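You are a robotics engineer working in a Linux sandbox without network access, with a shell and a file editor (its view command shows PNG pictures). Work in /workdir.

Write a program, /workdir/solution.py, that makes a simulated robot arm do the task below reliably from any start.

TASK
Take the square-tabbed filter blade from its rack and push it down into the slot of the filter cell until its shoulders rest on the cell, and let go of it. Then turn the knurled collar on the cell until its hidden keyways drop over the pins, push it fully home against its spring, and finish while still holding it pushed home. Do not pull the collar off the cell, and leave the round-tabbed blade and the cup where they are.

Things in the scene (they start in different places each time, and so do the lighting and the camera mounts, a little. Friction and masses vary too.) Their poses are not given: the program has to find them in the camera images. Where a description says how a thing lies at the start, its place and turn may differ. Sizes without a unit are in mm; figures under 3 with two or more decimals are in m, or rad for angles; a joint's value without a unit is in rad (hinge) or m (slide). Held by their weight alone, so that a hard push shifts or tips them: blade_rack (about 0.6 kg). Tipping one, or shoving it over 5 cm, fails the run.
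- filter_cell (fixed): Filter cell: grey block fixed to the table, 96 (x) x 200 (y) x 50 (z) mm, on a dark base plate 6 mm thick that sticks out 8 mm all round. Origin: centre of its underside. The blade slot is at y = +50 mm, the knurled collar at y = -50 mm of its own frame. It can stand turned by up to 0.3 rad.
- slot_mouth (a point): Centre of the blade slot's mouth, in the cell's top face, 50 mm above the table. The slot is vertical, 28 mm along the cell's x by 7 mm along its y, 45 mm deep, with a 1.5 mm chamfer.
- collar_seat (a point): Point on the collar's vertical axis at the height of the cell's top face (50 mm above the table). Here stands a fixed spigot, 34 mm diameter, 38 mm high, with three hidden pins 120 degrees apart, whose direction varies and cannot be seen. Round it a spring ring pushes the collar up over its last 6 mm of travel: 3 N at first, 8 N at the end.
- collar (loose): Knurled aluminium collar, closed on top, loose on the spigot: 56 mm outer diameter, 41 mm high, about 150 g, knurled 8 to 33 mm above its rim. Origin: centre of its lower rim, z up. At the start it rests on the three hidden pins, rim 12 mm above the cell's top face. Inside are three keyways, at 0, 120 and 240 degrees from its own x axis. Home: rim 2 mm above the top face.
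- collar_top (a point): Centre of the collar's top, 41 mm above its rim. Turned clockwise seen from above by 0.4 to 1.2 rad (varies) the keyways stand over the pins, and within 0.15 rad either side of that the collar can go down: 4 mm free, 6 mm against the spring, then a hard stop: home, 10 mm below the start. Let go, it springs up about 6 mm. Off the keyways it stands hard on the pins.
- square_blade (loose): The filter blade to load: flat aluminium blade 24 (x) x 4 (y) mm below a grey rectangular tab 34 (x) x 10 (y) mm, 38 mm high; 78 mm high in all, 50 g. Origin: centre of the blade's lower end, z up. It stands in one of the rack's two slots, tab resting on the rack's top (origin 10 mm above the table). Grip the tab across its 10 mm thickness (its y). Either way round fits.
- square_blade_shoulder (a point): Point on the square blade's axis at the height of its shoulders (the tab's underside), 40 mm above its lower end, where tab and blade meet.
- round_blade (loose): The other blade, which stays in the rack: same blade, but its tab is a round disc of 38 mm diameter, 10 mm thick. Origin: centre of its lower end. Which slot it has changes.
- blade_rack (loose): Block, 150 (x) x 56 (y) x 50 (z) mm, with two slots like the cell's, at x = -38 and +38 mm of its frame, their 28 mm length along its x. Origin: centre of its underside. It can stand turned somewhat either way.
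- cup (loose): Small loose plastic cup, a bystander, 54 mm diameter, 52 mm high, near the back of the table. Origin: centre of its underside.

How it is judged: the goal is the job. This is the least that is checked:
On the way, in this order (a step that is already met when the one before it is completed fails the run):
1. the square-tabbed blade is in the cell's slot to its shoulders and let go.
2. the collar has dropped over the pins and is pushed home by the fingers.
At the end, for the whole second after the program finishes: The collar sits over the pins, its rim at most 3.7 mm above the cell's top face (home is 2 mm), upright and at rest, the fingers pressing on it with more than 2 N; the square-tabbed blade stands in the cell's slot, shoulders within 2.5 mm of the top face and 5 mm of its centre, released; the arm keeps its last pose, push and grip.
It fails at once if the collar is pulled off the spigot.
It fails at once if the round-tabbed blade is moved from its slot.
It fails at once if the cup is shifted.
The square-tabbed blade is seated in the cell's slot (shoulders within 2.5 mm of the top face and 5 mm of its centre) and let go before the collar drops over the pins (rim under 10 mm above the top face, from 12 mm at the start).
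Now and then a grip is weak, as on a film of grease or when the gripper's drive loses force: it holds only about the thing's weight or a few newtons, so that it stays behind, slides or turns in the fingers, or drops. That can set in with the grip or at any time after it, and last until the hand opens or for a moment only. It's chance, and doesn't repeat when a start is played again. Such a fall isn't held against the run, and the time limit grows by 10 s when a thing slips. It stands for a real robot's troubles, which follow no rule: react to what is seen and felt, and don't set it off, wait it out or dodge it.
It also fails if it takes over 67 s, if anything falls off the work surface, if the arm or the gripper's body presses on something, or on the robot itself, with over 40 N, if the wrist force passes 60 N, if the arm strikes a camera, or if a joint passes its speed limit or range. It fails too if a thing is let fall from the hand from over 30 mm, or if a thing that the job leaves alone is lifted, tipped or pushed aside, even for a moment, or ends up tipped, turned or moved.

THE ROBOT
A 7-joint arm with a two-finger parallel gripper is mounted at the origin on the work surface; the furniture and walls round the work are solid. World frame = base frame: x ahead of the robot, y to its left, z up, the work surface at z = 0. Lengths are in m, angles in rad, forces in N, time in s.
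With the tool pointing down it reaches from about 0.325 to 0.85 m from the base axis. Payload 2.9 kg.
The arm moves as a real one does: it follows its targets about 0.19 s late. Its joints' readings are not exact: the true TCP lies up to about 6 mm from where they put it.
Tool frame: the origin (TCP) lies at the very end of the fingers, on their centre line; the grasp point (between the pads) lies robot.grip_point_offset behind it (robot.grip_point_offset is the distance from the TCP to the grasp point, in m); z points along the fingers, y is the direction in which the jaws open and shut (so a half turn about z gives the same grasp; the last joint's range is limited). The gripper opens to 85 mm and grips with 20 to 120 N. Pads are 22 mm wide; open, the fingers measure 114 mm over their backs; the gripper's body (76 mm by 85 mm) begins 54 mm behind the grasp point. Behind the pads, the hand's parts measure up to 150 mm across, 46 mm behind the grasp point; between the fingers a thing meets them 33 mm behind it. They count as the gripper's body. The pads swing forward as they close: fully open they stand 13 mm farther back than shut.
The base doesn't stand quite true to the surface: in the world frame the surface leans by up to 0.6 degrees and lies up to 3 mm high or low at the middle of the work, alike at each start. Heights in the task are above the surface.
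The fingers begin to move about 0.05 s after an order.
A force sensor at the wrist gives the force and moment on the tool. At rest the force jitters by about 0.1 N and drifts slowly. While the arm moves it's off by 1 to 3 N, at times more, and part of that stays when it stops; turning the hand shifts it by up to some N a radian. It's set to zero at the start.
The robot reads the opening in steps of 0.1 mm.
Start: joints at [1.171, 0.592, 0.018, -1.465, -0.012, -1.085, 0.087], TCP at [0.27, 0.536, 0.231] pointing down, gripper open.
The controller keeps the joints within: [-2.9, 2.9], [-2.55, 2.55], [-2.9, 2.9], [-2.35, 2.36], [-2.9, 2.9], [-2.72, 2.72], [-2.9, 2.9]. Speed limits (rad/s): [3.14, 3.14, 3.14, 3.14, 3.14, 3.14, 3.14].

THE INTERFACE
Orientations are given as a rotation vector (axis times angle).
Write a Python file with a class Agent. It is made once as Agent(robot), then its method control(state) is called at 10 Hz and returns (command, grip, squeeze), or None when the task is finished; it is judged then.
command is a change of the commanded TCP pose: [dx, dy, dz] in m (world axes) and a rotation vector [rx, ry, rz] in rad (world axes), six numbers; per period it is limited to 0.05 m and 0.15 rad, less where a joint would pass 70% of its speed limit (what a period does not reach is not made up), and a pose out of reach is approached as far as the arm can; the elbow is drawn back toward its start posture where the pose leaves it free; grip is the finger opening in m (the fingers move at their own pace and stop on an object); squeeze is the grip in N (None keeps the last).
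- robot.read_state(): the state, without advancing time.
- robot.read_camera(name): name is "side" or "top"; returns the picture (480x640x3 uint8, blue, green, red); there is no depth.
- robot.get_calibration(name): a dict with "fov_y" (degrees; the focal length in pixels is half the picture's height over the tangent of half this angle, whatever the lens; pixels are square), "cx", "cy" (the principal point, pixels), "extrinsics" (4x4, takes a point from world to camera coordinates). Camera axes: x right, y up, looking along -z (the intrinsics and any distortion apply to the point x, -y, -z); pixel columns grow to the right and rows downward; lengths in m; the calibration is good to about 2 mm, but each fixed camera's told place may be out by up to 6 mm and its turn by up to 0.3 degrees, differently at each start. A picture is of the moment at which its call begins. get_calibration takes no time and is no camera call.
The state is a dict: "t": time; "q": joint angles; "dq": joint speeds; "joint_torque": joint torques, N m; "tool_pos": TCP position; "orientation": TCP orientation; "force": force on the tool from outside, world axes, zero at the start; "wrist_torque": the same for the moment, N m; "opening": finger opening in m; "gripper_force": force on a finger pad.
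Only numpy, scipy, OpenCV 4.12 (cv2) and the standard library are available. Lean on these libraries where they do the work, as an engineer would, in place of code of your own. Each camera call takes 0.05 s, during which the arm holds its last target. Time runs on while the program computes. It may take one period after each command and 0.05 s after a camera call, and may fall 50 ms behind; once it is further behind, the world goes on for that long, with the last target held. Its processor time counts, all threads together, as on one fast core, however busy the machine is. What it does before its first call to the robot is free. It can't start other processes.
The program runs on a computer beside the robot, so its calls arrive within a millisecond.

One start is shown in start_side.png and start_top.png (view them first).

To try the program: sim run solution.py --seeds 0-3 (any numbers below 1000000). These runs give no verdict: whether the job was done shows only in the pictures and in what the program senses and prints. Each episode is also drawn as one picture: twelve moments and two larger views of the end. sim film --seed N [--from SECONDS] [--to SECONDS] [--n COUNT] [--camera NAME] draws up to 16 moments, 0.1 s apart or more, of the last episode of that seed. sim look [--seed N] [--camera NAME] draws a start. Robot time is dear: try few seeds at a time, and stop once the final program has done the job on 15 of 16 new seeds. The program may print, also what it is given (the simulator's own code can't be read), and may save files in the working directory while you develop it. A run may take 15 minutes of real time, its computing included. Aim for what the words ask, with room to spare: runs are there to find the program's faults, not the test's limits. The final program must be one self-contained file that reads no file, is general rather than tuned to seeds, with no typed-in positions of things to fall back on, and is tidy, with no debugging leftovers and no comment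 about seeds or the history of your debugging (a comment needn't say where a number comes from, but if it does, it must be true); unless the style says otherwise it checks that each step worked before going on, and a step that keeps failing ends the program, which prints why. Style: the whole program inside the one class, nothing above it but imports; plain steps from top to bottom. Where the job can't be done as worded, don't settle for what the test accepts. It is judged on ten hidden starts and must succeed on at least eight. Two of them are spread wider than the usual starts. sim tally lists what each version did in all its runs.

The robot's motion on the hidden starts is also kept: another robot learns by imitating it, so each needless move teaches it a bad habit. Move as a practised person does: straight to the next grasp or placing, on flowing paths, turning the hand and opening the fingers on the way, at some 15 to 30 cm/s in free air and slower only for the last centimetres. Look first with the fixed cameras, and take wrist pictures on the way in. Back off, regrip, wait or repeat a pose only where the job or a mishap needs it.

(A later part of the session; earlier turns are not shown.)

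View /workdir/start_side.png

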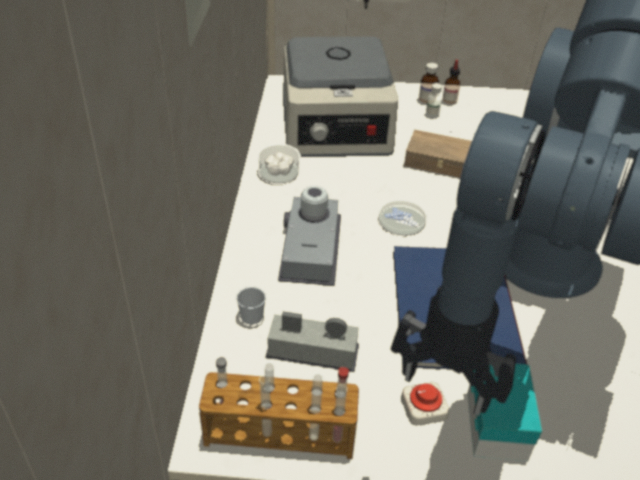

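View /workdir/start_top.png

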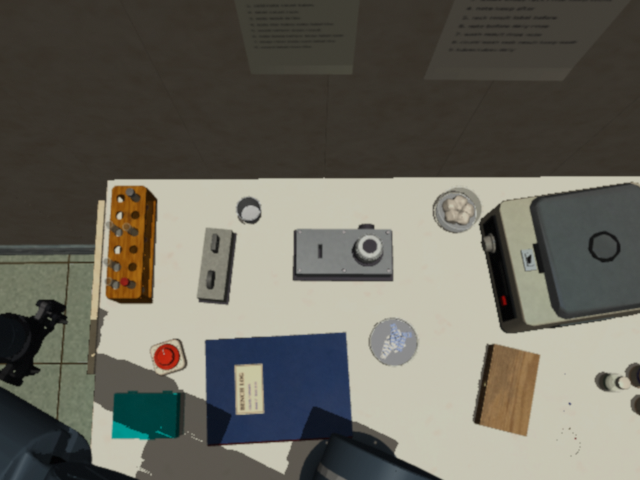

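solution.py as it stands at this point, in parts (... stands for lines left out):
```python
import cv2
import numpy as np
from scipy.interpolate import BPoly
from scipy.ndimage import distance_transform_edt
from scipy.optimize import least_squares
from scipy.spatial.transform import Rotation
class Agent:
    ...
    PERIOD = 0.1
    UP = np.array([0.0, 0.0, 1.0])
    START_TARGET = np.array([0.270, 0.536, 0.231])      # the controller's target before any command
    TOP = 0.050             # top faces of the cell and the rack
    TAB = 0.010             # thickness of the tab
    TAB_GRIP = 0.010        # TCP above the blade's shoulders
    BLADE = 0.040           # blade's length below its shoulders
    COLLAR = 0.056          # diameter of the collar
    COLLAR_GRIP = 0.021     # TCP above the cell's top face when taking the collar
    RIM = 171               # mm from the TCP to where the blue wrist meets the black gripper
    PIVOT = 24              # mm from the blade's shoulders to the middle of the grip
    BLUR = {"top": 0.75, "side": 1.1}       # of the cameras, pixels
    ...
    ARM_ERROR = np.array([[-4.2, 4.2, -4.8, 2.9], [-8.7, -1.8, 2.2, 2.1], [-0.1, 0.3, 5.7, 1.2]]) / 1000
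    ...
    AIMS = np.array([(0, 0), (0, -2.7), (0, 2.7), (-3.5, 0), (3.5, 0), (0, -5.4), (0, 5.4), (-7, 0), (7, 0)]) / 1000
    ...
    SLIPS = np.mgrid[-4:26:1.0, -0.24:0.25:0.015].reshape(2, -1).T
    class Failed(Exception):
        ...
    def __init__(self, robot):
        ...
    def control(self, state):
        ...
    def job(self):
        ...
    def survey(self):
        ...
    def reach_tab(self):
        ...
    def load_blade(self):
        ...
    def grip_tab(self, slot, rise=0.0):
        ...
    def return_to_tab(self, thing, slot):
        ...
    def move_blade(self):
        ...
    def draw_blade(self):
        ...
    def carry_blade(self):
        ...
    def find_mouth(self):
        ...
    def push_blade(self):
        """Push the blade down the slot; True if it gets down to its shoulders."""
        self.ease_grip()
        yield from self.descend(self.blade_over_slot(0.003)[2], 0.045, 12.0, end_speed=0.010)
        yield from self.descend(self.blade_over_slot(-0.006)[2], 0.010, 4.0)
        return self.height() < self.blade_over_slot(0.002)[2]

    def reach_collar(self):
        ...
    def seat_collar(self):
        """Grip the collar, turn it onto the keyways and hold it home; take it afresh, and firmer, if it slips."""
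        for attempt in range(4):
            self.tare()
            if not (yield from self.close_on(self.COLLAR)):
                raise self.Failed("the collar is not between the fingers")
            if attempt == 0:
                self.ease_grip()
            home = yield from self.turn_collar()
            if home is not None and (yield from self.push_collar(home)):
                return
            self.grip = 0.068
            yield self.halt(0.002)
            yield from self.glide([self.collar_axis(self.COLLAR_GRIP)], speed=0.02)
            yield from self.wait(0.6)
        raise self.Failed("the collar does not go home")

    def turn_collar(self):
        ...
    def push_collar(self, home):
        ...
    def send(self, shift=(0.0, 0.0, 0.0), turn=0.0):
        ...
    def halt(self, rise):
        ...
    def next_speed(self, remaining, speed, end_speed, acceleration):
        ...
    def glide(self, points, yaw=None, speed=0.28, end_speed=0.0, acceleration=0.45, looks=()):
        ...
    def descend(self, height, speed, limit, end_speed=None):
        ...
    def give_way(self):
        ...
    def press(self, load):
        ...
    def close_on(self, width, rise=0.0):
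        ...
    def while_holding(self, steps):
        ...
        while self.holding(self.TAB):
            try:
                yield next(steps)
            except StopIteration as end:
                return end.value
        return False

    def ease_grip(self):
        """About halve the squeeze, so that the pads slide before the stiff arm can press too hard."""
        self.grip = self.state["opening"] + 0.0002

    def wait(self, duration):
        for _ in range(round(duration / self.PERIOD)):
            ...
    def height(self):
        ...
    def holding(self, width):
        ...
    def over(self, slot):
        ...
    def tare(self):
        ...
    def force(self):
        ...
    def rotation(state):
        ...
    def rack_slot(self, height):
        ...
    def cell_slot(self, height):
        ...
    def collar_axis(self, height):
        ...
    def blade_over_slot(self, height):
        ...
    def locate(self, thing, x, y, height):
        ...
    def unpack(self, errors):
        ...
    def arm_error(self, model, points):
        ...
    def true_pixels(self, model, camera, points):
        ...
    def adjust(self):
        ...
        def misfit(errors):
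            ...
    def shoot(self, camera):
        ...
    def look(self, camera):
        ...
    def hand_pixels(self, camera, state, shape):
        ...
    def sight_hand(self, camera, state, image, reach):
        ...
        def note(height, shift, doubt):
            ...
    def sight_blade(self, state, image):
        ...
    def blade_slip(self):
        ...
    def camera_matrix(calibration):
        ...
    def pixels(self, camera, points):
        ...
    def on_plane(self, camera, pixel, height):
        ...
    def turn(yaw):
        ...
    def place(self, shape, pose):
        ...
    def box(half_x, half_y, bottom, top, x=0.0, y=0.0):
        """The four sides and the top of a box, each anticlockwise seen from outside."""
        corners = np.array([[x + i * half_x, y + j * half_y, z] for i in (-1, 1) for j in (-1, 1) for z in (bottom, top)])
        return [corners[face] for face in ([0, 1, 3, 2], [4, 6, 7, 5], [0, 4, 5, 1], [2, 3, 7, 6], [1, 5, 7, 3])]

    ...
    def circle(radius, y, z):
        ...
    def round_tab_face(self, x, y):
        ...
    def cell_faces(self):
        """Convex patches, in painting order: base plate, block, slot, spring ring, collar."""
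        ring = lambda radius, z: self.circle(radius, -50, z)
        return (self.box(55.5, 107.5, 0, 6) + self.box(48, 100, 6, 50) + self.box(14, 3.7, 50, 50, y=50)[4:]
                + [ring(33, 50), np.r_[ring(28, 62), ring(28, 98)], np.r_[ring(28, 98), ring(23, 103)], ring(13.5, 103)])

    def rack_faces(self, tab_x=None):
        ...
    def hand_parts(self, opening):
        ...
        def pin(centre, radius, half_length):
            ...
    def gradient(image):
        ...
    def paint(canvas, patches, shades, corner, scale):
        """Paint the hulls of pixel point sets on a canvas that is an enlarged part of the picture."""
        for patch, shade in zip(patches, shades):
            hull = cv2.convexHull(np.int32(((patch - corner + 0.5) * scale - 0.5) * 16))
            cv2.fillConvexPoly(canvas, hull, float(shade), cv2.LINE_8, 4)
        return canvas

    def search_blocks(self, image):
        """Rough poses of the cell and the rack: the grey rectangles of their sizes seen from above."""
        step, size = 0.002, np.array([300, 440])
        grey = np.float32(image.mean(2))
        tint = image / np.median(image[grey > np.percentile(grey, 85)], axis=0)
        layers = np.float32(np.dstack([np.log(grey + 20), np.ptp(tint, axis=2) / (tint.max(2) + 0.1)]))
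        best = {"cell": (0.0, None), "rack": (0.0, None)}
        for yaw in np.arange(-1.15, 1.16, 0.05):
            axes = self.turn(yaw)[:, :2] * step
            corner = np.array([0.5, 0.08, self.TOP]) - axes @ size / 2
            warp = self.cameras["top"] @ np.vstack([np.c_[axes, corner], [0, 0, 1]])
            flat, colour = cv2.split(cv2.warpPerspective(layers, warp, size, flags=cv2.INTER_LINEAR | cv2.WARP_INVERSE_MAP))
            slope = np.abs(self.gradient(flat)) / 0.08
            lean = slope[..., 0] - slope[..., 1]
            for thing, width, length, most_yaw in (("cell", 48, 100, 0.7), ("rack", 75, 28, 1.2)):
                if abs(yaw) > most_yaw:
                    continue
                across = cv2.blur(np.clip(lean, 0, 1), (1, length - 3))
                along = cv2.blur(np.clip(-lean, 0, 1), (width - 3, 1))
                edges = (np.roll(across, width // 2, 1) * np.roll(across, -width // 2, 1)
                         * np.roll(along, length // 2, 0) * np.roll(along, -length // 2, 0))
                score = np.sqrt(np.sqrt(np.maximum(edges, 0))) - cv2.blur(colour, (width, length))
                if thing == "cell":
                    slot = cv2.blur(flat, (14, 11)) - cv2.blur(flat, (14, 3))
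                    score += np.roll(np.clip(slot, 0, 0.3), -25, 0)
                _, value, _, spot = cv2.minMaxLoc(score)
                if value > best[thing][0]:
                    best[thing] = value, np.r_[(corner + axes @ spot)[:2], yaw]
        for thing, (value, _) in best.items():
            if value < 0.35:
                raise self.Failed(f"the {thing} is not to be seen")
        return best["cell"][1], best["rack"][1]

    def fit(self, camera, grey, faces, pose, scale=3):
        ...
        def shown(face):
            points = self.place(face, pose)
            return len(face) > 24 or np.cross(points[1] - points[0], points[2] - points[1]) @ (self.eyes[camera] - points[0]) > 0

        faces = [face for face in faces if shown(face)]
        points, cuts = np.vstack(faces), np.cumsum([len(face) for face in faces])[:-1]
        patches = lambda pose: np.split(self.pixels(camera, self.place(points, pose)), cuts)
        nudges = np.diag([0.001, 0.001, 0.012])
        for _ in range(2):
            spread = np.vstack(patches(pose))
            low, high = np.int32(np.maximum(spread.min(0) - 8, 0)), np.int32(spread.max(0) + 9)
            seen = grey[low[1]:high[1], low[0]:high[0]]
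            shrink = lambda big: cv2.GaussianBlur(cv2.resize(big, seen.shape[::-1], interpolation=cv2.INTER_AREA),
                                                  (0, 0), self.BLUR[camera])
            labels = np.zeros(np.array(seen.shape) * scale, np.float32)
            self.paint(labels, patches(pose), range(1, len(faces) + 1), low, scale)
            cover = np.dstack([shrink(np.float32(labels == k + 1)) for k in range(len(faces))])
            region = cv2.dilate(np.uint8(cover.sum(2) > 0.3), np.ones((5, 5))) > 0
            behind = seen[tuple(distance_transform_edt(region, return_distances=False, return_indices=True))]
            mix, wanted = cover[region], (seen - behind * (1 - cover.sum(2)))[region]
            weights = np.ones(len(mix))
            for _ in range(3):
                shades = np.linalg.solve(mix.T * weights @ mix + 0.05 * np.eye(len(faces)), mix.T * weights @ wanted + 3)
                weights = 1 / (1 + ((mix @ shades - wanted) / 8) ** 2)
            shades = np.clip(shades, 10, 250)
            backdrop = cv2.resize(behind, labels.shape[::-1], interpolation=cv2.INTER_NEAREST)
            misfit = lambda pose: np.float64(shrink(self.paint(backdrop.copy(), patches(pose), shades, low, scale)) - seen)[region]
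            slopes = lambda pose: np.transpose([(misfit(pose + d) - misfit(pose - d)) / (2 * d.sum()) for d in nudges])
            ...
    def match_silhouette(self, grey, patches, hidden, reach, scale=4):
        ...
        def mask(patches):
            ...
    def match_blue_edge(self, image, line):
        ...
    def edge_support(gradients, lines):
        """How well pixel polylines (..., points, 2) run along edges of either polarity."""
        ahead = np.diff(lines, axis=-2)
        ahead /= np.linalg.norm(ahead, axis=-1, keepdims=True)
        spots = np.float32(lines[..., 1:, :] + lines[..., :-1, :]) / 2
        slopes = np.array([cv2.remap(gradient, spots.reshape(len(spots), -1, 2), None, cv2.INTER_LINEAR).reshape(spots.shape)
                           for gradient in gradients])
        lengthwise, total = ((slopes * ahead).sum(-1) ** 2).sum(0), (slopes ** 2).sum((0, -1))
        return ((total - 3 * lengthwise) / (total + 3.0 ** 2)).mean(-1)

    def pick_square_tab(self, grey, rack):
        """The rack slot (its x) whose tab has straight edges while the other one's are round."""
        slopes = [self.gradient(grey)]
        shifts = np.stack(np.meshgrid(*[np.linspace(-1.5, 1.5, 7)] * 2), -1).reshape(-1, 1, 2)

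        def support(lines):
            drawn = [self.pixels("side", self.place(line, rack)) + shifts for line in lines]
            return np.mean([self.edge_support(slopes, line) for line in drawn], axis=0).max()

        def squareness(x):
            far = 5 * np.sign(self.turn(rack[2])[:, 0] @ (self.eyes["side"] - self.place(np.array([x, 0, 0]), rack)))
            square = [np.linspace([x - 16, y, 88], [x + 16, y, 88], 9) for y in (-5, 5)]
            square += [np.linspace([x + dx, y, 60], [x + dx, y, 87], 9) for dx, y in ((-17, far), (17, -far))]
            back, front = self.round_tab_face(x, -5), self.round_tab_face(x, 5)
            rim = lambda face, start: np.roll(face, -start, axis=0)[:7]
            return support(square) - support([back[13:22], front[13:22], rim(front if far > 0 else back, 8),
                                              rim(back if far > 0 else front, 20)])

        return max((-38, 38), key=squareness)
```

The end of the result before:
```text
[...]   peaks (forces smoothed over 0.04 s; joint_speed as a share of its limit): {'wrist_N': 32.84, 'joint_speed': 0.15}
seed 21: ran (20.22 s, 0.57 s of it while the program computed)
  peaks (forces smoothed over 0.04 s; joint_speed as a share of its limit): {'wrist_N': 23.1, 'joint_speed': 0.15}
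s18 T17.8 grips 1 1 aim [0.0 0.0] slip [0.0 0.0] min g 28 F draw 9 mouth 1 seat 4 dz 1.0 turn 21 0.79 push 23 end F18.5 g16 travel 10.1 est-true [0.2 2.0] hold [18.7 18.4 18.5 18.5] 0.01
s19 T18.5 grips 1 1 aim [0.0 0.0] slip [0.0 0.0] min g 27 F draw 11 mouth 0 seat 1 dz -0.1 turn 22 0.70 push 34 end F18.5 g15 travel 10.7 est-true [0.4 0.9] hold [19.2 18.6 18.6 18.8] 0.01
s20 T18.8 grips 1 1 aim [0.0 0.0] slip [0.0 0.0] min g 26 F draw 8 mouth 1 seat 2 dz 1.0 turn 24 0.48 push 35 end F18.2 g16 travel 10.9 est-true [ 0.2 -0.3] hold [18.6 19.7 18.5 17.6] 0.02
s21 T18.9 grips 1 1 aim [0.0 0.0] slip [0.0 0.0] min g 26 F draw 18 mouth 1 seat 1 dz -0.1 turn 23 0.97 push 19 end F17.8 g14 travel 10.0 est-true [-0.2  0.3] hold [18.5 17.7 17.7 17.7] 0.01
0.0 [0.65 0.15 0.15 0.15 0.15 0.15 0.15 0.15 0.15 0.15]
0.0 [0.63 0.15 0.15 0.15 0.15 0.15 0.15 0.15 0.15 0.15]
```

```bash
cd /workdir && sim tally | tail -5; cat > dev/rack.py <<'E'
import pickle,sys,numpy as np,cv2
sys.path.insert(0,'.');from solution import Agent
np.set_printoptions(precision=1,suppress=True,linewidth=200,floatmode='fixed')
for s in sys.argv[1:]:
    d=pickle.load(open(f'logs/r{s}.pkl','rb'));a=Agent.__new__(Agent);a.__dict__.update(d);L=d['L']
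    ims=[np.float32(p[2].mean(2)) for p in a.pics if p[0]=='side'];p0=np.r_[a.on_plane('side',a.block_sightings['side'][1],.05)[:2],a.yaws['rack']]
    P=[a.fit('side',im,a.rack_faces(),p0) for im in (ims[0],ims[-1],ims[-2])]
    i=max(i for i,l in enumerate(L) if l['ph']=='grip_tab/close_on');R=a.turn(a.yaws['rack']);S=L[i-1:i+12]
    print(s,'tab',a.tab_x,'rack shift',(P[1]-P[0])*1e3,(P[2]-P[0])*1e3);Q=np.array([(l['tool_pos']-a.rack_slot(.01))@R for l in S]).T*1e3;F=np.array([l['F']@R for l in S]).T
    print('  x',Q[0],'\n  y',Q[1],'\n  z',Q[2],'\n Fx',F[0],'\n Fy',F[1])
E
python dev/rack.py 18 19 20 21
```

```text
version 10, dev/dbg.py: 3 runs, on seeds 13-15; peak wrist force 40 N, highest fall 0 mm, largest shift of a thing to be left alone 3 mm
version 11, dev/dbg.py: 1 runs, on seeds 16; peak wrist force 38 N, highest fall 14 mm, largest shift of a thing to be left alone 2 mm
version 12, dev/dbg.py: 1 runs, on seeds 17; peak wrist force 42 N, highest fall 37 mm, largest shift of a thing to be left alone 0 mm
version 13, dev/dbg.py: 4 runs, on seeds 18-21; peak wrist force 33 N, highest fall 0 mm, largest shift of a thing to be left alone 2 mm
The program as it stands hasn't run.
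18 tab -38 rack shift [-0.3 -0.0 16.5] [-0.4 -0.2 13.9]
  x [-0.0 -0.0  0.4  0.8  1.1  1.5  0.9  0.6 -0.1 -0.5  0.4  0.5  0.1] 
  y [ 0.3  0.2 -0.2 -0.2 -0.4  0.4 -0.2 -0.6 -1.9 -1.1 -0.5 -0.4 -0.5] 
  z [ 2.1  1.3  1.2  1.2  1.4  3.7  8.4 14.2 20.6 28.0 36.0 44.0 53.3] 
 Fx [ 0.0  0.1 -1.2 -2.0 -0.2  0.2  0.0  0.1 -0.1 -0.6 -0.3  0.3 -0.2] 
 Fy [ 0.0  0.1 -0.3 -0.1 -0.3 -0.7 -0.2  0.7  0.9  0.1 -1.3 -0.2 -0.1]
19 tab -38 rack shift [ -1.0  -0.5 -13.9] [ -1.0  -0.6 -14.9]
  x [ 0.1 -0.0  0.1  0.2  0.4  0.9 -0.8 -1.4 -1.6  0.7  0.9  0.1 -0.5] 
  y [ 0.1  0.1 -0.1 -0.1 -0.1 -0.1 -0.8 -1.3 -1.3  0.0  0.3 -0.1 -0.4] 
  z [ 2.1  1.0  0.9  0.9  0.9  1.3  5.2 11.6 19.6 28.9 36.7 44.1 53.2] 
 Fx [ 0.0  0.0 -0.9 -1.9 -2.6  0.3 -0.2  0.1 -0.9  0.1  0.2 -0.3  0.0] 
 Fy [ 0.0  0.3  1.1  1.2  1.0  0.6 -0.0  0.2 -0.3 -0.1 -0.0  0.0  0.3]
20 tab 38 rack shift [-0.2 -1.1  1.8] [-0.2 -1.1  1.7]
  x [-0.1 -0.2 -0.1  0.1  0.3  0.6 -1.7 -2.1 -1.4  0.9  0.9 -0.1 -0.8] 
  y [-0.5 -0.5 -0.6 -0.6 -0.7 -0.7 -1.2 -1.5 -1.3 -0.5 -0.4 -0.5 -0.7] 
  z [ 2.3  1.2  1.1  1.1  1.1  1.3  4.8 11.2 19.7 29.1 36.9 44.3 53.4] 
 Fx [ 0.0  0.1 -0.1 -1.1 -1.8  0.6  0.3  1.1  0.0  0.5  0.2 -0.0  0.3] 
 Fy [ 0.0 -0.0  0.2  0.7  0.6 -0.1  0.6 -0.1 -0.5  0.1  0.2 -0.1  0.2]
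21 tab 38 rack shift [-2.0 -1.2 -7.0] [-2.1 -1.2 -6.5]
  x [ 0.3  0.3  0.2  0.3  0.6  1.0  0.2 -1.7 -2.0  0.4  1.2  0.2 -0.7] 
  y [-0.2 -0.3 -0.4 -0.4 -0.4 -0.4 -0.6 -1.2 -1.8 -0.4 -0.0 -0.2 -0.5] 
  z [ 2.7  1.7  1.5  1.4  1.4  1.4  1.7  6.2 15.5 27.1 36.4 44.1 53.1] 
 Fx [ 0.0  0.5 -1.6 -3.5 -4.0 -4.8  0.2  1.9 -0.7  0.3  0.4 -0.1 -0.2] 
 Fy [ 0.0 -1.0 -0.2  0.3 -0.2 -0.2  0.3  0.4 -0.6  0.0  0.1  0.4  0.1]
```

```bash
cd /workdir && cat dev/off.py; sim look --help | head -20
```

View /workdir/start_top.png

```text
import pickle,glob,cv2,numpy as np,time,sys
sys.path.insert(0,'.');from solution import Agent
np.set_printoptions(precision=1,suppress=True,linewidth=170)
class R:
    def __init__(s,d):s.d=d
    def read_state(s):return s.d['st']
    def read_camera(s,n):return s.d[n][0]
    def get_calibration(s,n):return s.d[n+'_cal']
truth='-++-+---++--+--+--+-+++-++--+++--+--+++-'
class A(Agent):
    def sight_hand(s,*a):
        r=super().sight_hand(*a);s.o.append('%s %.2f'%r);return r
E=[]
for k,f in enumerate(sorted(glob.glob('data/g*.pkl'))):
    a=A(R(pickle.load(open(f,'rb'))));a.o=[];t=time.time();a.survey();m=a.unpack(a.errors);E.append(a.errors)
    print(k,'%.2f'%(a.margin*(1 if truth[k]=='+' else -1)),*a.o,m['arm'][:,3]*1e3,m['surface']*1e3,'%.1f %.2fs'%((a.errors**2).sum(),time.time()-t))
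np.set_printoptions(precision=2);print(np.mean(E,0),np.std(E,0))
usage: sim look [-h] [--seed SEED] [--camera CAMERA]

options:
  -h, --help       show this help message and exit
  --seed SEED
  --camera CAMERA
```

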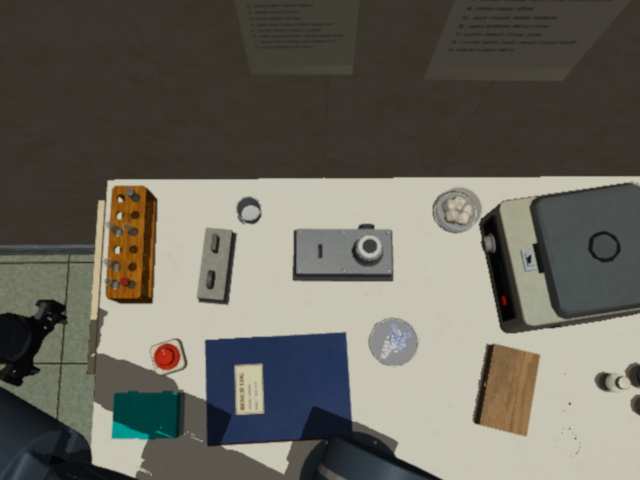

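```bash
cd /workdir && python - <<'E'
s=open('solution.py').read()
def rep(a,b):
    global s
    assert s.count(a)==1,(s.count(a),a)
    s=s.replace(a,b)
rep("np.array([300, 440])","np.array([440, 440])")
rep('''        corners = np.array([[x + i * half_x, y + j * half_y, z] for i in (-1, 1) for j in (-1, 1) for z in (bottom, top)])
''','''        corners = np.array([[x + i, y + j, z] for i in (-half_x, half_x) for j in (-half_y, half_y)
                            for z in (bottom, top)])
''')
rep('''        return (self.box(55.5, 107.5, 0, 6) + self.box(48, 100, 6, 50) + self.box(14, 3.7, 50, 50, y=50)[4:]
                + [ring(33, 50), np.r_[ring(28, 62), ring(28, 98)], np.r_[ring(28, 98), ring(23, 103)], ring(13.5, 103)])
''','''        block = self.box(55.5, 107.5, 0, 6) + self.box(48, 100, 6, 50) + self.box(14, 3.7, 50, 50, y=50)[4:]
        collar = [np.r_[ring(28, 62), ring(28, 98)], np.r_[ring(28, 98), ring(23, 103)], ring(13.5, 103)]
        return block + [ring(33, 50)] + collar
''')
rep('''            flat, colour = cv2.split(cv2.warpPerspective(layers, warp, size, flags=cv2.INTER_LINEAR | cv2.WARP_INVERSE_MAP))
''','''            flat, colour = cv2.split(cv2.warpPerspective(layers, np.linalg.inv(warp), size))
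''')
rep('''            points = self.place(face, pose)
            return len(face) > 24 or np.cross(points[1] - points[0], points[2] - points[1]) @ (self.eyes[camera] - points[0]) > 0
''','''            a, b, c = self.place(face, pose)[:3]
            return len(face) > 24 or np.cross(b - a, c - b) @ (self.eyes[camera] - a) > 0
''')
rep('''                shades = np.linalg.solve(mix.T * weights @ mix + 0.05 * np.eye(len(faces)), mix.T * weights @ wanted + 3)
''','''                weighted = mix.T * weights
                shades = np.linalg.solve(weighted @ mix + 0.05 * np.eye(len(faces)), weighted @ wanted + 3)
''')
rep('''            misfit = lambda pose: np.float64(shrink(self.paint(backdrop.copy(), patches(pose), shades, low, scale)) - seen)[region]
''','''            drawn = lambda pose: shrink(self.paint(backdrop.copy(), patches(pose), shades, low, scale))
            misfit = lambda pose: np.float64(drawn(pose) - seen)[region]
''')
rep('''        slopes = np.array([cv2.remap(gradient, spots.reshape(len(spots), -1, 2), None, cv2.INTER_LINEAR).reshape(spots.shape)
                           for gradient in gradients])
''','''        grid = spots.reshape(len(spots), -1, 2)
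        slopes = np.array([cv2.remap(field, grid, None, cv2.INTER_LINEAR).reshape(spots.shape) for field in gradients])
''')
rep('''    def ease_grip(self):''','''    def ease_grip(self, width):''')
rep('self.grip = self.state["opening"] + 0.0002','self.grip = min(self.state["opening"] + 0.0002, width - 0.0002)')
rep('''        self.ease_grip()
        yield from self.descend''','''        self.ease_grip(self.TAB)
        yield from self.descend''')
rep("self.ease_grip()","self.ease_grip(self.COLLAR)")
open('solution.py','w').write(s)
E
awk 'length>120{print FNR}' solution.py
cat > dev/off.py <<'E'
import pickle,glob,cv2,numpy as np,time,sys
sys.path.insert(0,'.')
src=open('solution.py').read().replace('        for thing, (value, _) in best.items():','        self.best=best\n        for thing, (value, _) in best.items():').replace("        return max((-38, 38), key","        self.margin=squareness(38)-squareness(-38)\n        return max((-38, 38), key");exec(src)
np.set_printoptions(precision=2,suppress=True,linewidth=170)
class R:
    def __init__(s,d):s.d=d
    def read_state(s):return s.d['st']
    def read_camera(s,n):return s.d[n][0]
    def get_calibration(s,n):return s.d[n+'_cal']
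truth='-++-+---++--+--+--+-+++-++--+++--+--+++-'
O=[]
for k,f in enumerate(sorted(glob.glob('data/g*.pkl'))):
    a=Agent(R(pickle.load(open(f,'rb'))));t=time.time();a.survey()
    O.append([a.margin*(1 if truth[k]=='+' else -1),a.best['cell'][0],a.best['rack'][0],(a.errors**2).sum(),len(a.hand_sightings['top'])+len(a.hand_sightings['side']),time.time()-t,*a.guess['cell'],a.yaws['cell'],*a.guess['rack'],a.yaws['rack']])
print(np.min(O,0),np.median(O,0),np.max(O,0),sep='\n')
E
python dev/off.py; sed -n 1,400p solution.py
```

```text
[ 0.29  1.06  0.68  0.18  2.    0.75  0.4  -0.13 -0.29  0.4   0.17 -0.79]
[ 0.57  1.2   0.92  2.7   2.    0.84  0.49 -0.   -0.1   0.49  0.27 -0.05]
[0.85 1.25 0.97 8.9  2.   1.23 0.55 0.12 0.27 0.56 0.36 0.46]
import cv2
import numpy as np
from scipy.interpolate import BPoly
from scipy.ndimage import distance_transform_edt
from scipy.optimize import least_squares
from scipy.spatial.transform import Rotation


class Agent:
    """Loads the square-tabbed blade into the filter cell, then turns the collar and holds it home.

    Shapes are in mm in their own frames; everything else is in m, rad, N and s.
    """

    PERIOD = 0.1
    UP = np.array([0.0, 0.0, 1.0])
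    START_TARGET = np.array([0.270, 0.536, 0.231])      # the controller's target before any command
    TOP = 0.050             # top faces of the cell and the rack
    TAB = 0.010             # thickness of the tab
    TAB_GRIP = 0.010        # TCP above the blade's shoulders
    BLADE = 0.040           # blade's length below its shoulders
    COLLAR = 0.056          # diameter of the collar
    COLLAR_GRIP = 0.021     # TCP above the cell's top face when taking the collar
    RIM = 171               # mm from the TCP to where the blue wrist meets the black gripper
    PIVOT = 24              # mm from the blade's shoulders to the middle of the grip
    BLUR = {"top": 0.75, "side": 1.1}       # of the cameras, pixels

    # Calibration of the arm, refined in each run: true TCP less its reading, affine in (x, y, z, 1).
    ARM_ERROR = np.array([[-4.2, 4.2, -4.8, 2.9], [-8.7, -1.8, 2.2, 2.1], [-0.1, 0.3, 5.7, 1.2]]) / 1000
    # Where the slot is felt for, in turn, in the cell's frame.
    AIMS = np.array([(0, 0), (0, -2.7), (0, 2.7), (-3.5, 0), (3.5, 0), (0, -5.4), (0, 5.4), (-7, 0), (7, 0)]) / 1000
    # Ways in which the blade may have slipped in the grip: down (mm) and tilt.
    SLIPS = np.mgrid[-4:26:1.0, -0.24:0.25:0.015].reshape(2, -1).T

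    class Failed(Exception):
        pass

    def __init__(self, robot):
        cv2.setNumThreads(1)
        self.robot = robot
        self.state = robot.read_state()
        self.cameras = {name: self.camera_matrix(robot.get_calibration(name)) for name in self.BLUR}
        self.eyes = {name: -np.linalg.solve(matrix[:, :3], matrix[:, 3]) for name, matrix in self.cameras.items()}
        self.target = self.START_TARGET.copy()
        self.attitude = Rotation.from_rotvec(self.state["orientation"])
        self.yaw = self.attitude.as_euler("xyz")[2]
        self.speed = 0.0
        self.grip, self.squeeze = 0.085, 25.0
        self.unloaded = [self.state]
        self.sensor_bias = np.zeros(3)
        self.errors = np.zeros(28)
        self.block_sightings, self.hand_sightings, self.slip_scores = {}, {"top": [], "side": []}, []
        self.aim = self.AIMS[0]
        self.steps = self.job()

    def control(self, state):
        self.state = state
        try:
            return next(self.steps, None)
        except self.Failed as why:
            print("Stopped:", why)
            return None

    # ---------------------------------------------------------------- the job

    def job(self):
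        self.survey()
        yield from self.reach_tab()
        yield from self.load_blade()
        yield from self.reach_collar()
        yield from self.seat_collar()

    def survey(self):
        """Find the cell, the rack, the square tab and the hand in both cameras."""
        shots = {name: self.shoot(name) for name in self.cameras}
        grey = {name: np.float32(image.mean(2)) for name, (_, image) in shots.items()}
        cell, rack = self.search_blocks(shots["top"][1])
        cell = self.fit("top", grey["top"], self.cell_faces(), cell)
        rack = self.fit("top", grey["top"], self.rack_faces(), rack)

        outline = [self.pixels("side", self.place(face, cell)) for face in self.cell_faces()]
        shift, _ = self.match_silhouette(grey["side"], outline, [], 16)
        middle = np.r_[cell[:2], self.TOP]
        moved = self.on_plane("side", self.pixels("side", middle) + shift, self.TOP) - middle
        side_cell = self.fit("side", grey["side"], self.cell_faces(), cell + moved)
        side_rack = rack + (side_cell - cell) * [1, 1, 0]
        side_rack = self.fit("side", grey["side"], self.rack_faces(), side_rack)
        self.tab_x = self.pick_square_tab(grey["side"], side_rack)
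        side_rack = self.fit("side", grey["side"], self.rack_faces(self.tab_x), side_rack)

        self.yaws = {"cell": (cell[2] + side_cell[2]) / 2, "rack": (rack[2] + side_rack[2]) / 2}
        self.guess = {"cell": cell[:2], "rack": rack[:2]}
        for camera, poses in (("top", (cell, rack)), ("side", (side_cell, side_rack))):
            self.block_sightings[camera] = self.pixels(camera, np.array([[x, y, self.TOP] for x, y, _ in poses]))
        self.adjust()
        for name, (state, image) in shots.items():
            self.sight_hand(name, state, image, 12)
        self.adjust()

    def reach_tab(self):
        self.grip = 0.030
        above = self.rack_slot(0.085)
        yield from self.glide([above + 0.085 * self.UP, above], self.yaws["rack"], end_speed=0.10,
                              looks={0.45: "top", 0.65: "top", 0.8: "side", 0.95: "side"})
        yield from self.glide([self.rack_slot(0.050)], speed=0.10, end_speed=0.08, looks={0.9: "side"})
        yield from self.glide([self.rack_slot(self.TAB_GRIP + 0.004)], speed=0.08, end_speed=0.01, acceleration=0.15)

    def load_blade(self):
        """Move the blade from the rack to the cell and let go; if it slips into either slot, take it again there."""
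        in_rack = True
        for _ in range(5):
            if in_rack:
                yield from self.grip_tab(self.rack_slot, rise=0.005)
                seated = yield from self.while_holding(self.move_blade())
            else:
                yield from self.grip_tab(self.cell_slot)
                seated = yield from self.while_holding(self.push_blade())
            self.grip = 0.035
            if seated:
                yield self.halt(0.002)
                return
            in_rack = self.over(self.rack_slot)
            if not in_rack and not self.over(self.cell_slot):
                raise self.Failed("the blade was dropped between the rack and the cell")
            yield from self.return_to_tab("rack" if in_rack else "cell", self.rack_slot if in_rack else self.cell_slot)
        raise self.Failed("the blade keeps slipping in the fingers")

    def grip_tab(self, slot, rise=0.0):
        self.grip = 0.018
        yield from self.glide([slot(self.TAB_GRIP)], speed=0.01)
        self.tare()
        if not (yield from self.close_on(self.TAB, rise)):
            raise self.Failed("the square tab is not between the fingers")
        self.hang = self.height() - slot(0.0)[2]
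        self.slip_scores = []

    def return_to_tab(self, thing, slot):
        """Bring the opening fingers warily back down round a tab that has slipped from them."""
        yield self.halt(0.002)
        yield from self.wait(0.3)
        height = np.clip(self.target[2] - slot(0.0)[2], self.TAB_GRIP, 0.050)
        yield from self.glide([slot(height)], self.yaws[thing], speed=0.06)
        yield from self.wait(0.3)
        if not (yield from self.descend(slot(self.TAB_GRIP + 0.004)[2], 0.015, 6.0)):
            yield self.halt(0.008)
            raise self.Failed(f"the blade slipped and does not stand in the {thing}'s slot")

    def move_blade(self):
        """True once the gripped blade stands on its shoulders in the cell."""
        if not (yield from self.draw_blade()):
            return False
        yield from self.carry_blade()
        yield from self.find_mouth()
        return (yield from self.push_blade())

    def draw_blade(self):
        """Draw the blade straight up out of the rack, or set it down again if the grip feels weak."""
        grasp = self.rack_slot(self.TAB_GRIP)
        bow = grasp * [0.005, 0.005, 0.0]       # against the arm's drift toward its base as it reverses
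        yield from self.glide([grasp + bow + 0.012 * self.UP, grasp + bow + 0.028 * self.UP],
                              speed=0.07, end_speed=0.07, acceleration=0.15)
        if self.state["gripper_force"] < 0.75 * self.squeeze:
            yield self.halt(0.002)
            yield from self.descend(grasp[2], 0.010, 4.0)
            return False
        yield from self.glide([grasp + 0.050 * self.UP], speed=0.07, end_speed=0.07)
        yield from self.glide([grasp + 0.070 * self.UP], end_speed=0.15)
        return True

    def carry_blade(self):
        above = self.blade_over_slot(self.BLADE + 0.040)
        yield from self.glide([self.target + 0.04 * self.UP, above + 0.04 * self.UP, above], self.yaws["cell"],
                              end_speed=0.07, looks={0.7: "side", 0.99: "side"})
        yield from self.glide([self.blade_over_slot(self.BLADE + 0.016)], speed=0.07, end_speed=0.04,
                              acceleration=0.15, looks={0.3: "side", 0.9: "side"})
        yield from self.glide([self.blade_over_slot(self.BLADE + 0.005)], speed=0.04, end_speed=0.01, acceleration=0.15)

    def find_mouth(self):
        """Ease the blade's tip into the slot; if it lands beside it, lift and try next to that."""
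        self.tare()
        for self.aim in self.AIMS:
            if self.aim.any():
                yield self.halt(0.009)
                yield from self.wait(0.2)
                yield from self.glide([self.blade_over_slot(self.BLADE + 0.013)], speed=0.015)
            if (yield from self.descend(self.blade_over_slot(self.BLADE - 0.007)[2], 0.010, 3.0)):
                return
        yield self.halt(0.009)
        raise self.Failed("the blade does not find the slot")

    def push_blade(self):
        """Push the blade down the slot; True if it gets down to its shoulders."""
        self.ease_grip(self.TAB)
        yield from self.descend(self.blade_over_slot(0.003)[2], 0.045, 12.0, end_speed=0.010)
        yield from self.descend(self.blade_over_slot(-0.006)[2], 0.010, 4.0)
        return self.height() < self.blade_over_slot(0.002)[2]

    def reach_collar(self):
        yield from self.glide([self.target + 0.040 * self.UP], end_speed=0.18)
        self.grip = 0.075
        above = self.collar_axis(0.065)
        yield from self.glide([self.target + 0.04 * self.UP, above + 0.035 * self.UP, above], end_speed=0.09)
        yield from self.glide([self.collar_axis(self.COLLAR_GRIP + 0.004)], speed=0.09, end_speed=0.01,
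                              acceleration=0.15)
        self.grip = 0.064
        yield from self.glide([self.collar_axis(self.COLLAR_GRIP)], speed=0.01)

    def seat_collar(self):
        """Grip the collar, turn it onto the keyways and hold it home; take it afresh, and firmer, if it slips."""
        for attempt in range(4):
            self.tare()
            if not (yield from self.close_on(self.COLLAR)):
                raise self.Failed("the collar is not between the fingers")
            if attempt == 0:
                self.ease_grip(self.COLLAR)
            home = yield from self.turn_collar()
            if home is not None and (yield from self.push_collar(home)):
                return
            self.grip = 0.068
            yield self.halt(0.002)
            yield from self.glide([self.collar_axis(self.COLLAR_GRIP)], speed=0.02)
            yield from self.wait(0.6)
        raise self.Failed("the collar does not go home")

    def turn_collar(self):
        """Press the collar on its pins and turn it until it sinks. Returns the TCP height of home, or None."""
        rest, on_pins, rate = self.height(), [], 0.0
        reliefs = iter([0.0005] * 4)        # the arm sags as the turn frees its joints
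        for _ in range(80):
            load = self.force()[2]
            if load > 9.0:
                on_pins.append(self.height())
                rest = max(on_pins[-5:])
            if rest - self.height() > 0.0012 and load < 6.0:
                if self.yaws["cell"] - self.yaw < 0.2:      # too soon for a keyway: the pads are sliding
                    return None
                return rest - (0.010 if on_pins else 0.0057)    # a collar that dropped earlier rests on the spring
            if self.state["q"][6] > 2.6:
                return None
            rate = min(rate + 0.06, 0.45) if on_pins and load > 3.0 else 0.0
            relief = next(reliefs, 0.0) if rate else 0.0
            yield self.send(self.press(14.0) + relief * self.UP, -rate * self.PERIOD)
        return None

    def push_collar(self, home):
        """Push the collar down its spring; True once it stands steadily on the hard stop."""
        yield self.halt(-0.002)
        yield from self.descend(home + 0.003, 0.005, 11.0)
        felt = []
        while len(felt) < 50 and self.height() > home - 0.0018:
            felt.append((self.force()[2], self.height()))
            loads, heights = np.transpose(felt[-4:])
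            steady = len(felt) > 4 and np.ptp(loads) < 2.5 and np.ptp(heights) < 0.0002
            if steady and 11.0 < loads.min() and loads.max() < 25.0:
                return self.height() < home + 0.0012
            yield self.send(self.press(18.0))
        return False

    # ---------------------------------------------------------------- moving and feeling

    def send(self, shift=(0.0, 0.0, 0.0), turn=0.0):
        """One period's command, with the hand kept pointing down."""
        self.target = self.target + shift
        self.yaw += turn
        self.speed = np.linalg.norm(shift) / self.PERIOD
        attitude = Rotation.from_euler("xyz", [np.pi, 0.0, self.yaw])
        rotation = (attitude * self.attitude.inv()).as_rotvec()
        self.attitude = attitude
        return np.r_[shift, rotation], self.grip, self.squeeze

    def halt(self, rise):
        """The command that puts the target this far above where the hand is now."""
        command = self.send((self.height() + rise - self.target[2]) * self.UP)
        self.speed = 0.0
        return command

    def next_speed(self, remaining, speed, end_speed, acceleration):
        gain = acceleration * self.PERIOD
        braking = np.sqrt((end_speed + gain / 2) ** 2 + 2 * acceleration * remaining) - gain
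        return min(speed, self.speed + gain, max(braking, end_speed, 0.01))

    def glide(self, points, yaw=None, speed=0.28, end_speed=0.0, acceleration=0.45, looks=()):
        """Follow a Bezier curve through free air; looks maps shares of the way to cameras."""
        curve = BPoly(np.array([self.target, *points])[:, None], [0, 1])(np.linspace(0, 1, 200))
        along = np.r_[0, np.cumsum(np.linalg.norm(np.diff(curve, axis=0), axis=1))]
        first_yaw, last_yaw = self.yaw, self.yaw if yaw is None else yaw
        looks, done = dict(looks), 0.0
        while done < along[-1]:
            left = along[-1] - done
            pace = self.next_speed(left, speed, end_speed, acceleration)
            done = along[-1] if left < 1.3 * pace * self.PERIOD else done + pace * self.PERIOD
            share = done / along[-1]
            point = [np.interp(done, along, axis) for axis in curve.T]
            heading = np.interp(share, [0.0, 0.92], [first_yaw, last_yaw])
            yield self.send(point - self.target, heading - self.yaw)
            self.speed = pace
            for due in [due for due in looks if due <= share]:
                self.look(looks.pop(due))

    def descend(self, height, speed, limit, end_speed=None):
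        """Go down to the height, yielding sideways. False if stopped by the force limit."""
        while self.target[2] > height:
            if self.force()[2] > limit:
                return False
            pace = self.next_speed(self.target[2] - height, speed, end_speed or speed, 0.15)
            yield self.send(self.give_way() - pace * self.PERIOD * self.UP)
            self.speed = pace
        return True

    def give_way(self):
        """The sideways step that eases a sideways force."""
        push = self.force() * [1, 1, 0]
        size = np.linalg.norm(push) + 1e-9
        return push / size * np.clip((size - 1.2) * 4e-5, 0.0, 0.0005)

    def press(self, load):
        """The step toward pressing down with the load; it eases off faster than it bears down."""
        excess = self.force()[2] - load
        return self.give_way() + np.clip(2e-5 * excess + 4e-5 * max(excess - 8.0, 0.0), -0.0003, 0.0015) * self.UP

    def close_on(self, width, rise=0.0):
        """Shut the fingers; True if they then hold something of this width."""
        self.grip = 0.0
        for _ in range(5):
            yield self.send(rise * self.UP)
            rise = 0.0
            if self.state["gripper_force"] > 0.8 * self.squeeze:
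                break
        return self.holding(width)

    def while_holding(self, steps):
        """Run the steps and pass on their result; False as soon as the blade has left the fingers."""
        while self.holding(self.TAB):
            try:
                yield next(steps)
            except StopIteration as end:
                return end.value
        return False

    def ease_grip(self, width):
        """About halve the squeeze, so that the pads slide before the stiff arm can press too hard."""
        self.grip = min(self.state["opening"] + 0.0002, width - 0.0002)

    def wait(self, duration):
        for _ in range(round(duration / self.PERIOD)):
            yield self.send()

    def height(self):
        return self.state["tool_pos"][2]

    def holding(self, width):
        stopped_by_it = self.grip == 0.0 or self.state["gripper_force"] > 1.0
        return stopped_by_it and abs(self.state["opening"] - width) < 0.003

    def over(self, slot):
        return np.linalg.norm((self.state["tool_pos"] - slot(0.0))[:2]) < 0.012

    def tare(self):
        """Zero the force here, in free air, and learn the part of its offset that turns with the hand."""
        self.unloaded.append(self.state)
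        turns = [self.rotation(state) - self.rotation(self.unloaded[0]) for state in self.unloaded]
        forces = [state["force"] for state in self.unloaded]
        self.sensor_bias = np.linalg.lstsq(np.vstack(turns + [0.1 * np.eye(3)]), np.r_[np.ravel(forces), 0, 0, 0])[0]

    def force(self):
        zero = self.unloaded[-1]
        drift = (self.rotation(self.state) - self.rotation(zero)) @ self.sensor_bias
        return self.state["force"] - zero["force"] - drift

    @staticmethod
    def rotation(state):
        return Rotation.from_rotvec(state["orientation"]).as_matrix()

    # ---------------------------------------------------------------- where things are for the arm

    def rack_slot(self, height):
        return self.locate("rack", self.tab_x / 1000, 0.0, height)

    def cell_slot(self, height):
        return self.locate("cell", 0.0, 0.050 + self.aim[1], height)

    def collar_axis(self, height):
        return self.locate("cell", 0.0, -0.050 + self.aim[1], height)

    def blade_over_slot(self, height):
        """Where the TCP is when the gripped blade's tip is on the aim and its shoulders are this high."""
        down, across = self.blade_slip()
        return self.locate("cell", self.aim[0] - across, 0.050 + self.aim[1], self.hang + down + height)

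    def locate(self, thing, x, y, height):
        """The TCP reading that puts the hand over a point of a block, at a height above its top face."""
        model = self.unpack(self.errors)
        xy = self.guess[thing] + model[thing] + self.turn(self.yaws[thing])[:2, :2] @ [x, y]
        point = np.r_[xy, self.TOP + height]
        return point - self.arm_error(model, point)

    def unpack(self, errors):
        """Errors of the cameras (turn, shift), the arm and the first guesses, from unit variates."""
        return {"top": errors[0:6] * np.repeat([0.0025, 0.003], 3),
                "side": errors[6:12] * np.repeat([0.0025, 0.003], 3),
```

```bash
cd /workdir && python - <<'E'
import re
s=open('solution.py').read()
def rep(a,b):
    global s
    assert s.count(a)==1,(s.count(a),a)
    s=s.replace(a,b)
def between(a,b,new):
    global s
    i=s.index(a);j=s.index(b,i);s=s[:i]+new+s[j:]
between("    def reach_tab","    def move_blade",'''    def reach_tab(self):
        self.grip = 0.030
        above = self.slot("rack", 0.085)
        yield from self.glide([above + 0.085 * self.UP, above], self.yaws["rack"], end_speed=0.10,
                              looks={0.45: "top", 0.65: "top", 0.8: "side", 0.95: "side"})
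        yield from self.glide([self.slot("rack", 0.050)], speed=0.10, end_speed=0.08, looks={0.9: "side"})
        yield from self.glide([self.slot("rack", self.TAB_GRIP + 0.004)], speed=0.08, end_speed=0.01, acceleration=0.15)

    def load_blade(self):
        """Move the blade from the rack to the cell and let go; if it slips into either slot, take it again there."""
        block = "rack"
        for _ in range(5):
            yield from self.grip_tab(block)
            seated = yield from self.while_holding(self.move_blade() if block == "rack" else self.push_blade())
            self.grip = 0.035
            yield self.halt(0.002)
            if seated:
                return
            block = min(("rack", "cell"), key=self.distance_to_slot)
            if self.distance_to_slot(block) > 0.025:
                raise self.Failed("the blade was dropped between the rack and the cell")
            print(f"The blade slipped; taking it again in the {block}.")
            yield from self.return_to_tab(block)
        raise self.Failed("the blade keeps slipping in the fingers")

    def grip_tab(self, block):
        self.grip = 0.018
        yield from self.glide([self.slot(block, self.TAB_GRIP)], speed=0.01)
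        self.tare()
        if not (yield from self.close_on(self.TAB, rise=0.005 if block == "rack" else 0.0)):
            raise self.Failed("the square tab is not between the fingers")
        self.hang = self.height() - self.slot(block, 0.0)[2]
        self.slip_scores = []

    def return_to_tab(self, block):
        """Bring the opening fingers warily back down round a tab that has slipped from them."""
        yield from self.wait(0.3)
        height = np.clip(self.target[2] - self.slot(block, 0.0)[2], self.TAB_GRIP, 0.050)
        yield from self.glide([self.slot(block, height)], self.yaws[block], speed=0.06)
        yield from self.wait(0.3)
        if not (yield from self.descend(self.slot(block, self.TAB_GRIP + 0.004)[2], 0.015, 6.0)):
            yield self.halt(0.008)
            raise self.Failed(f"the blade does not stand in the {block}'s slot")

''')
rep("grasp = self.rack_slot(self.TAB_GRIP)",'grasp = self.slot("rack", self.TAB_GRIP)')
between("        self.tare()\n        for self.aim","            if (yield from self.descend(self.blade_over_slot(self.BLADE - 0.007)",'''        for attempt, aim in enumerate(self.AIMS):
            self.aim = aim
            if attempt > 0:
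                print("The blade met the slot's edge; trying beside it.")
                yield self.halt(0.009)
                yield from self.wait(0.3)
                yield from self.glide([self.blade_over_slot(self.BLADE + 0.013)], speed=0.015)
            self.tare()
''')
rep('''(yield from self.push_collar(home)):
                return
''','''(yield from self.push_collar(home)):
                print(f"The blade is loaded and the collar is held home with {self.force()[2]:.0f} N.")
                return
            print("The collar is not home; taking it again.")
''')
between("    def over(self","    def tare",'''    def distance_to_slot(self, block):
        return np.linalg.norm((self.state["tool_pos"] - self.slot(block, 0.0))[:2])

''')
between("    def rack_slot","    def collar_axis",'''    def slot(self, block, height):
        x, y = (self.tab_x / 1000, 0.0) if block == "rack" else (0.0, 0.050 + self.aim[1])
        return self.locate(block, x, y, height)

''')
rep('''        looks, done = dict(looks), 0.0
''','''        speed = min(speed, self.TURN_RATE * 0.92 * along[-1] / (abs(last_yaw - first_yaw) + 1e-9))
        looks, done = dict(looks), 0.0
''')
rep('''    TOP = 0.050 ''','''    TURN_RATE = 1.1         # of the hand in free air, safely under the controller's limit
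    TOP = 0.050 ''')
i=s.index("    def locate");j=s.index("    def shoot");s=s[:i]+re.sub(r'\bthing\b','block',s[i:j])+s[j:]
i=s.index("    def search_blocks");j=s.index("    def fit");s=s[:i]+re.sub(r'\bthing\b','block',s[i:j])+s[j:]
open('solution.py','w').write(s)
E
awk 'length>120{print FNR}' solution.py; sed -i "s/s.over(s.cell_slot)/s.distance_to_slot('cell')<.012/" dev/f2.txt; grep -n "rack_slot\|cell_slot" solution.py; python - <<'E'
import sys;sys.path.insert(0,'/workdir')
import os;os.chdir('/workdir')
exec(open('dev/off.py').read());O=np.array(O)
for k in np.argsort(O[:,11])[:3].tolist()+np.argsort(-O[:,10])[:3].tolist()+np.argsort(-O[:,7])[:2].tolist():print(k,sorted(glob.glob('data/g*.pkl'))[k],O[k,6:])
E
```

```text
Traceback (most recent call last):
  File "<stdin>", line 3, in <module>
  File "<string>", line 14, in <module>
AttributeError: 'Agent' object has no attribute 'best'
```

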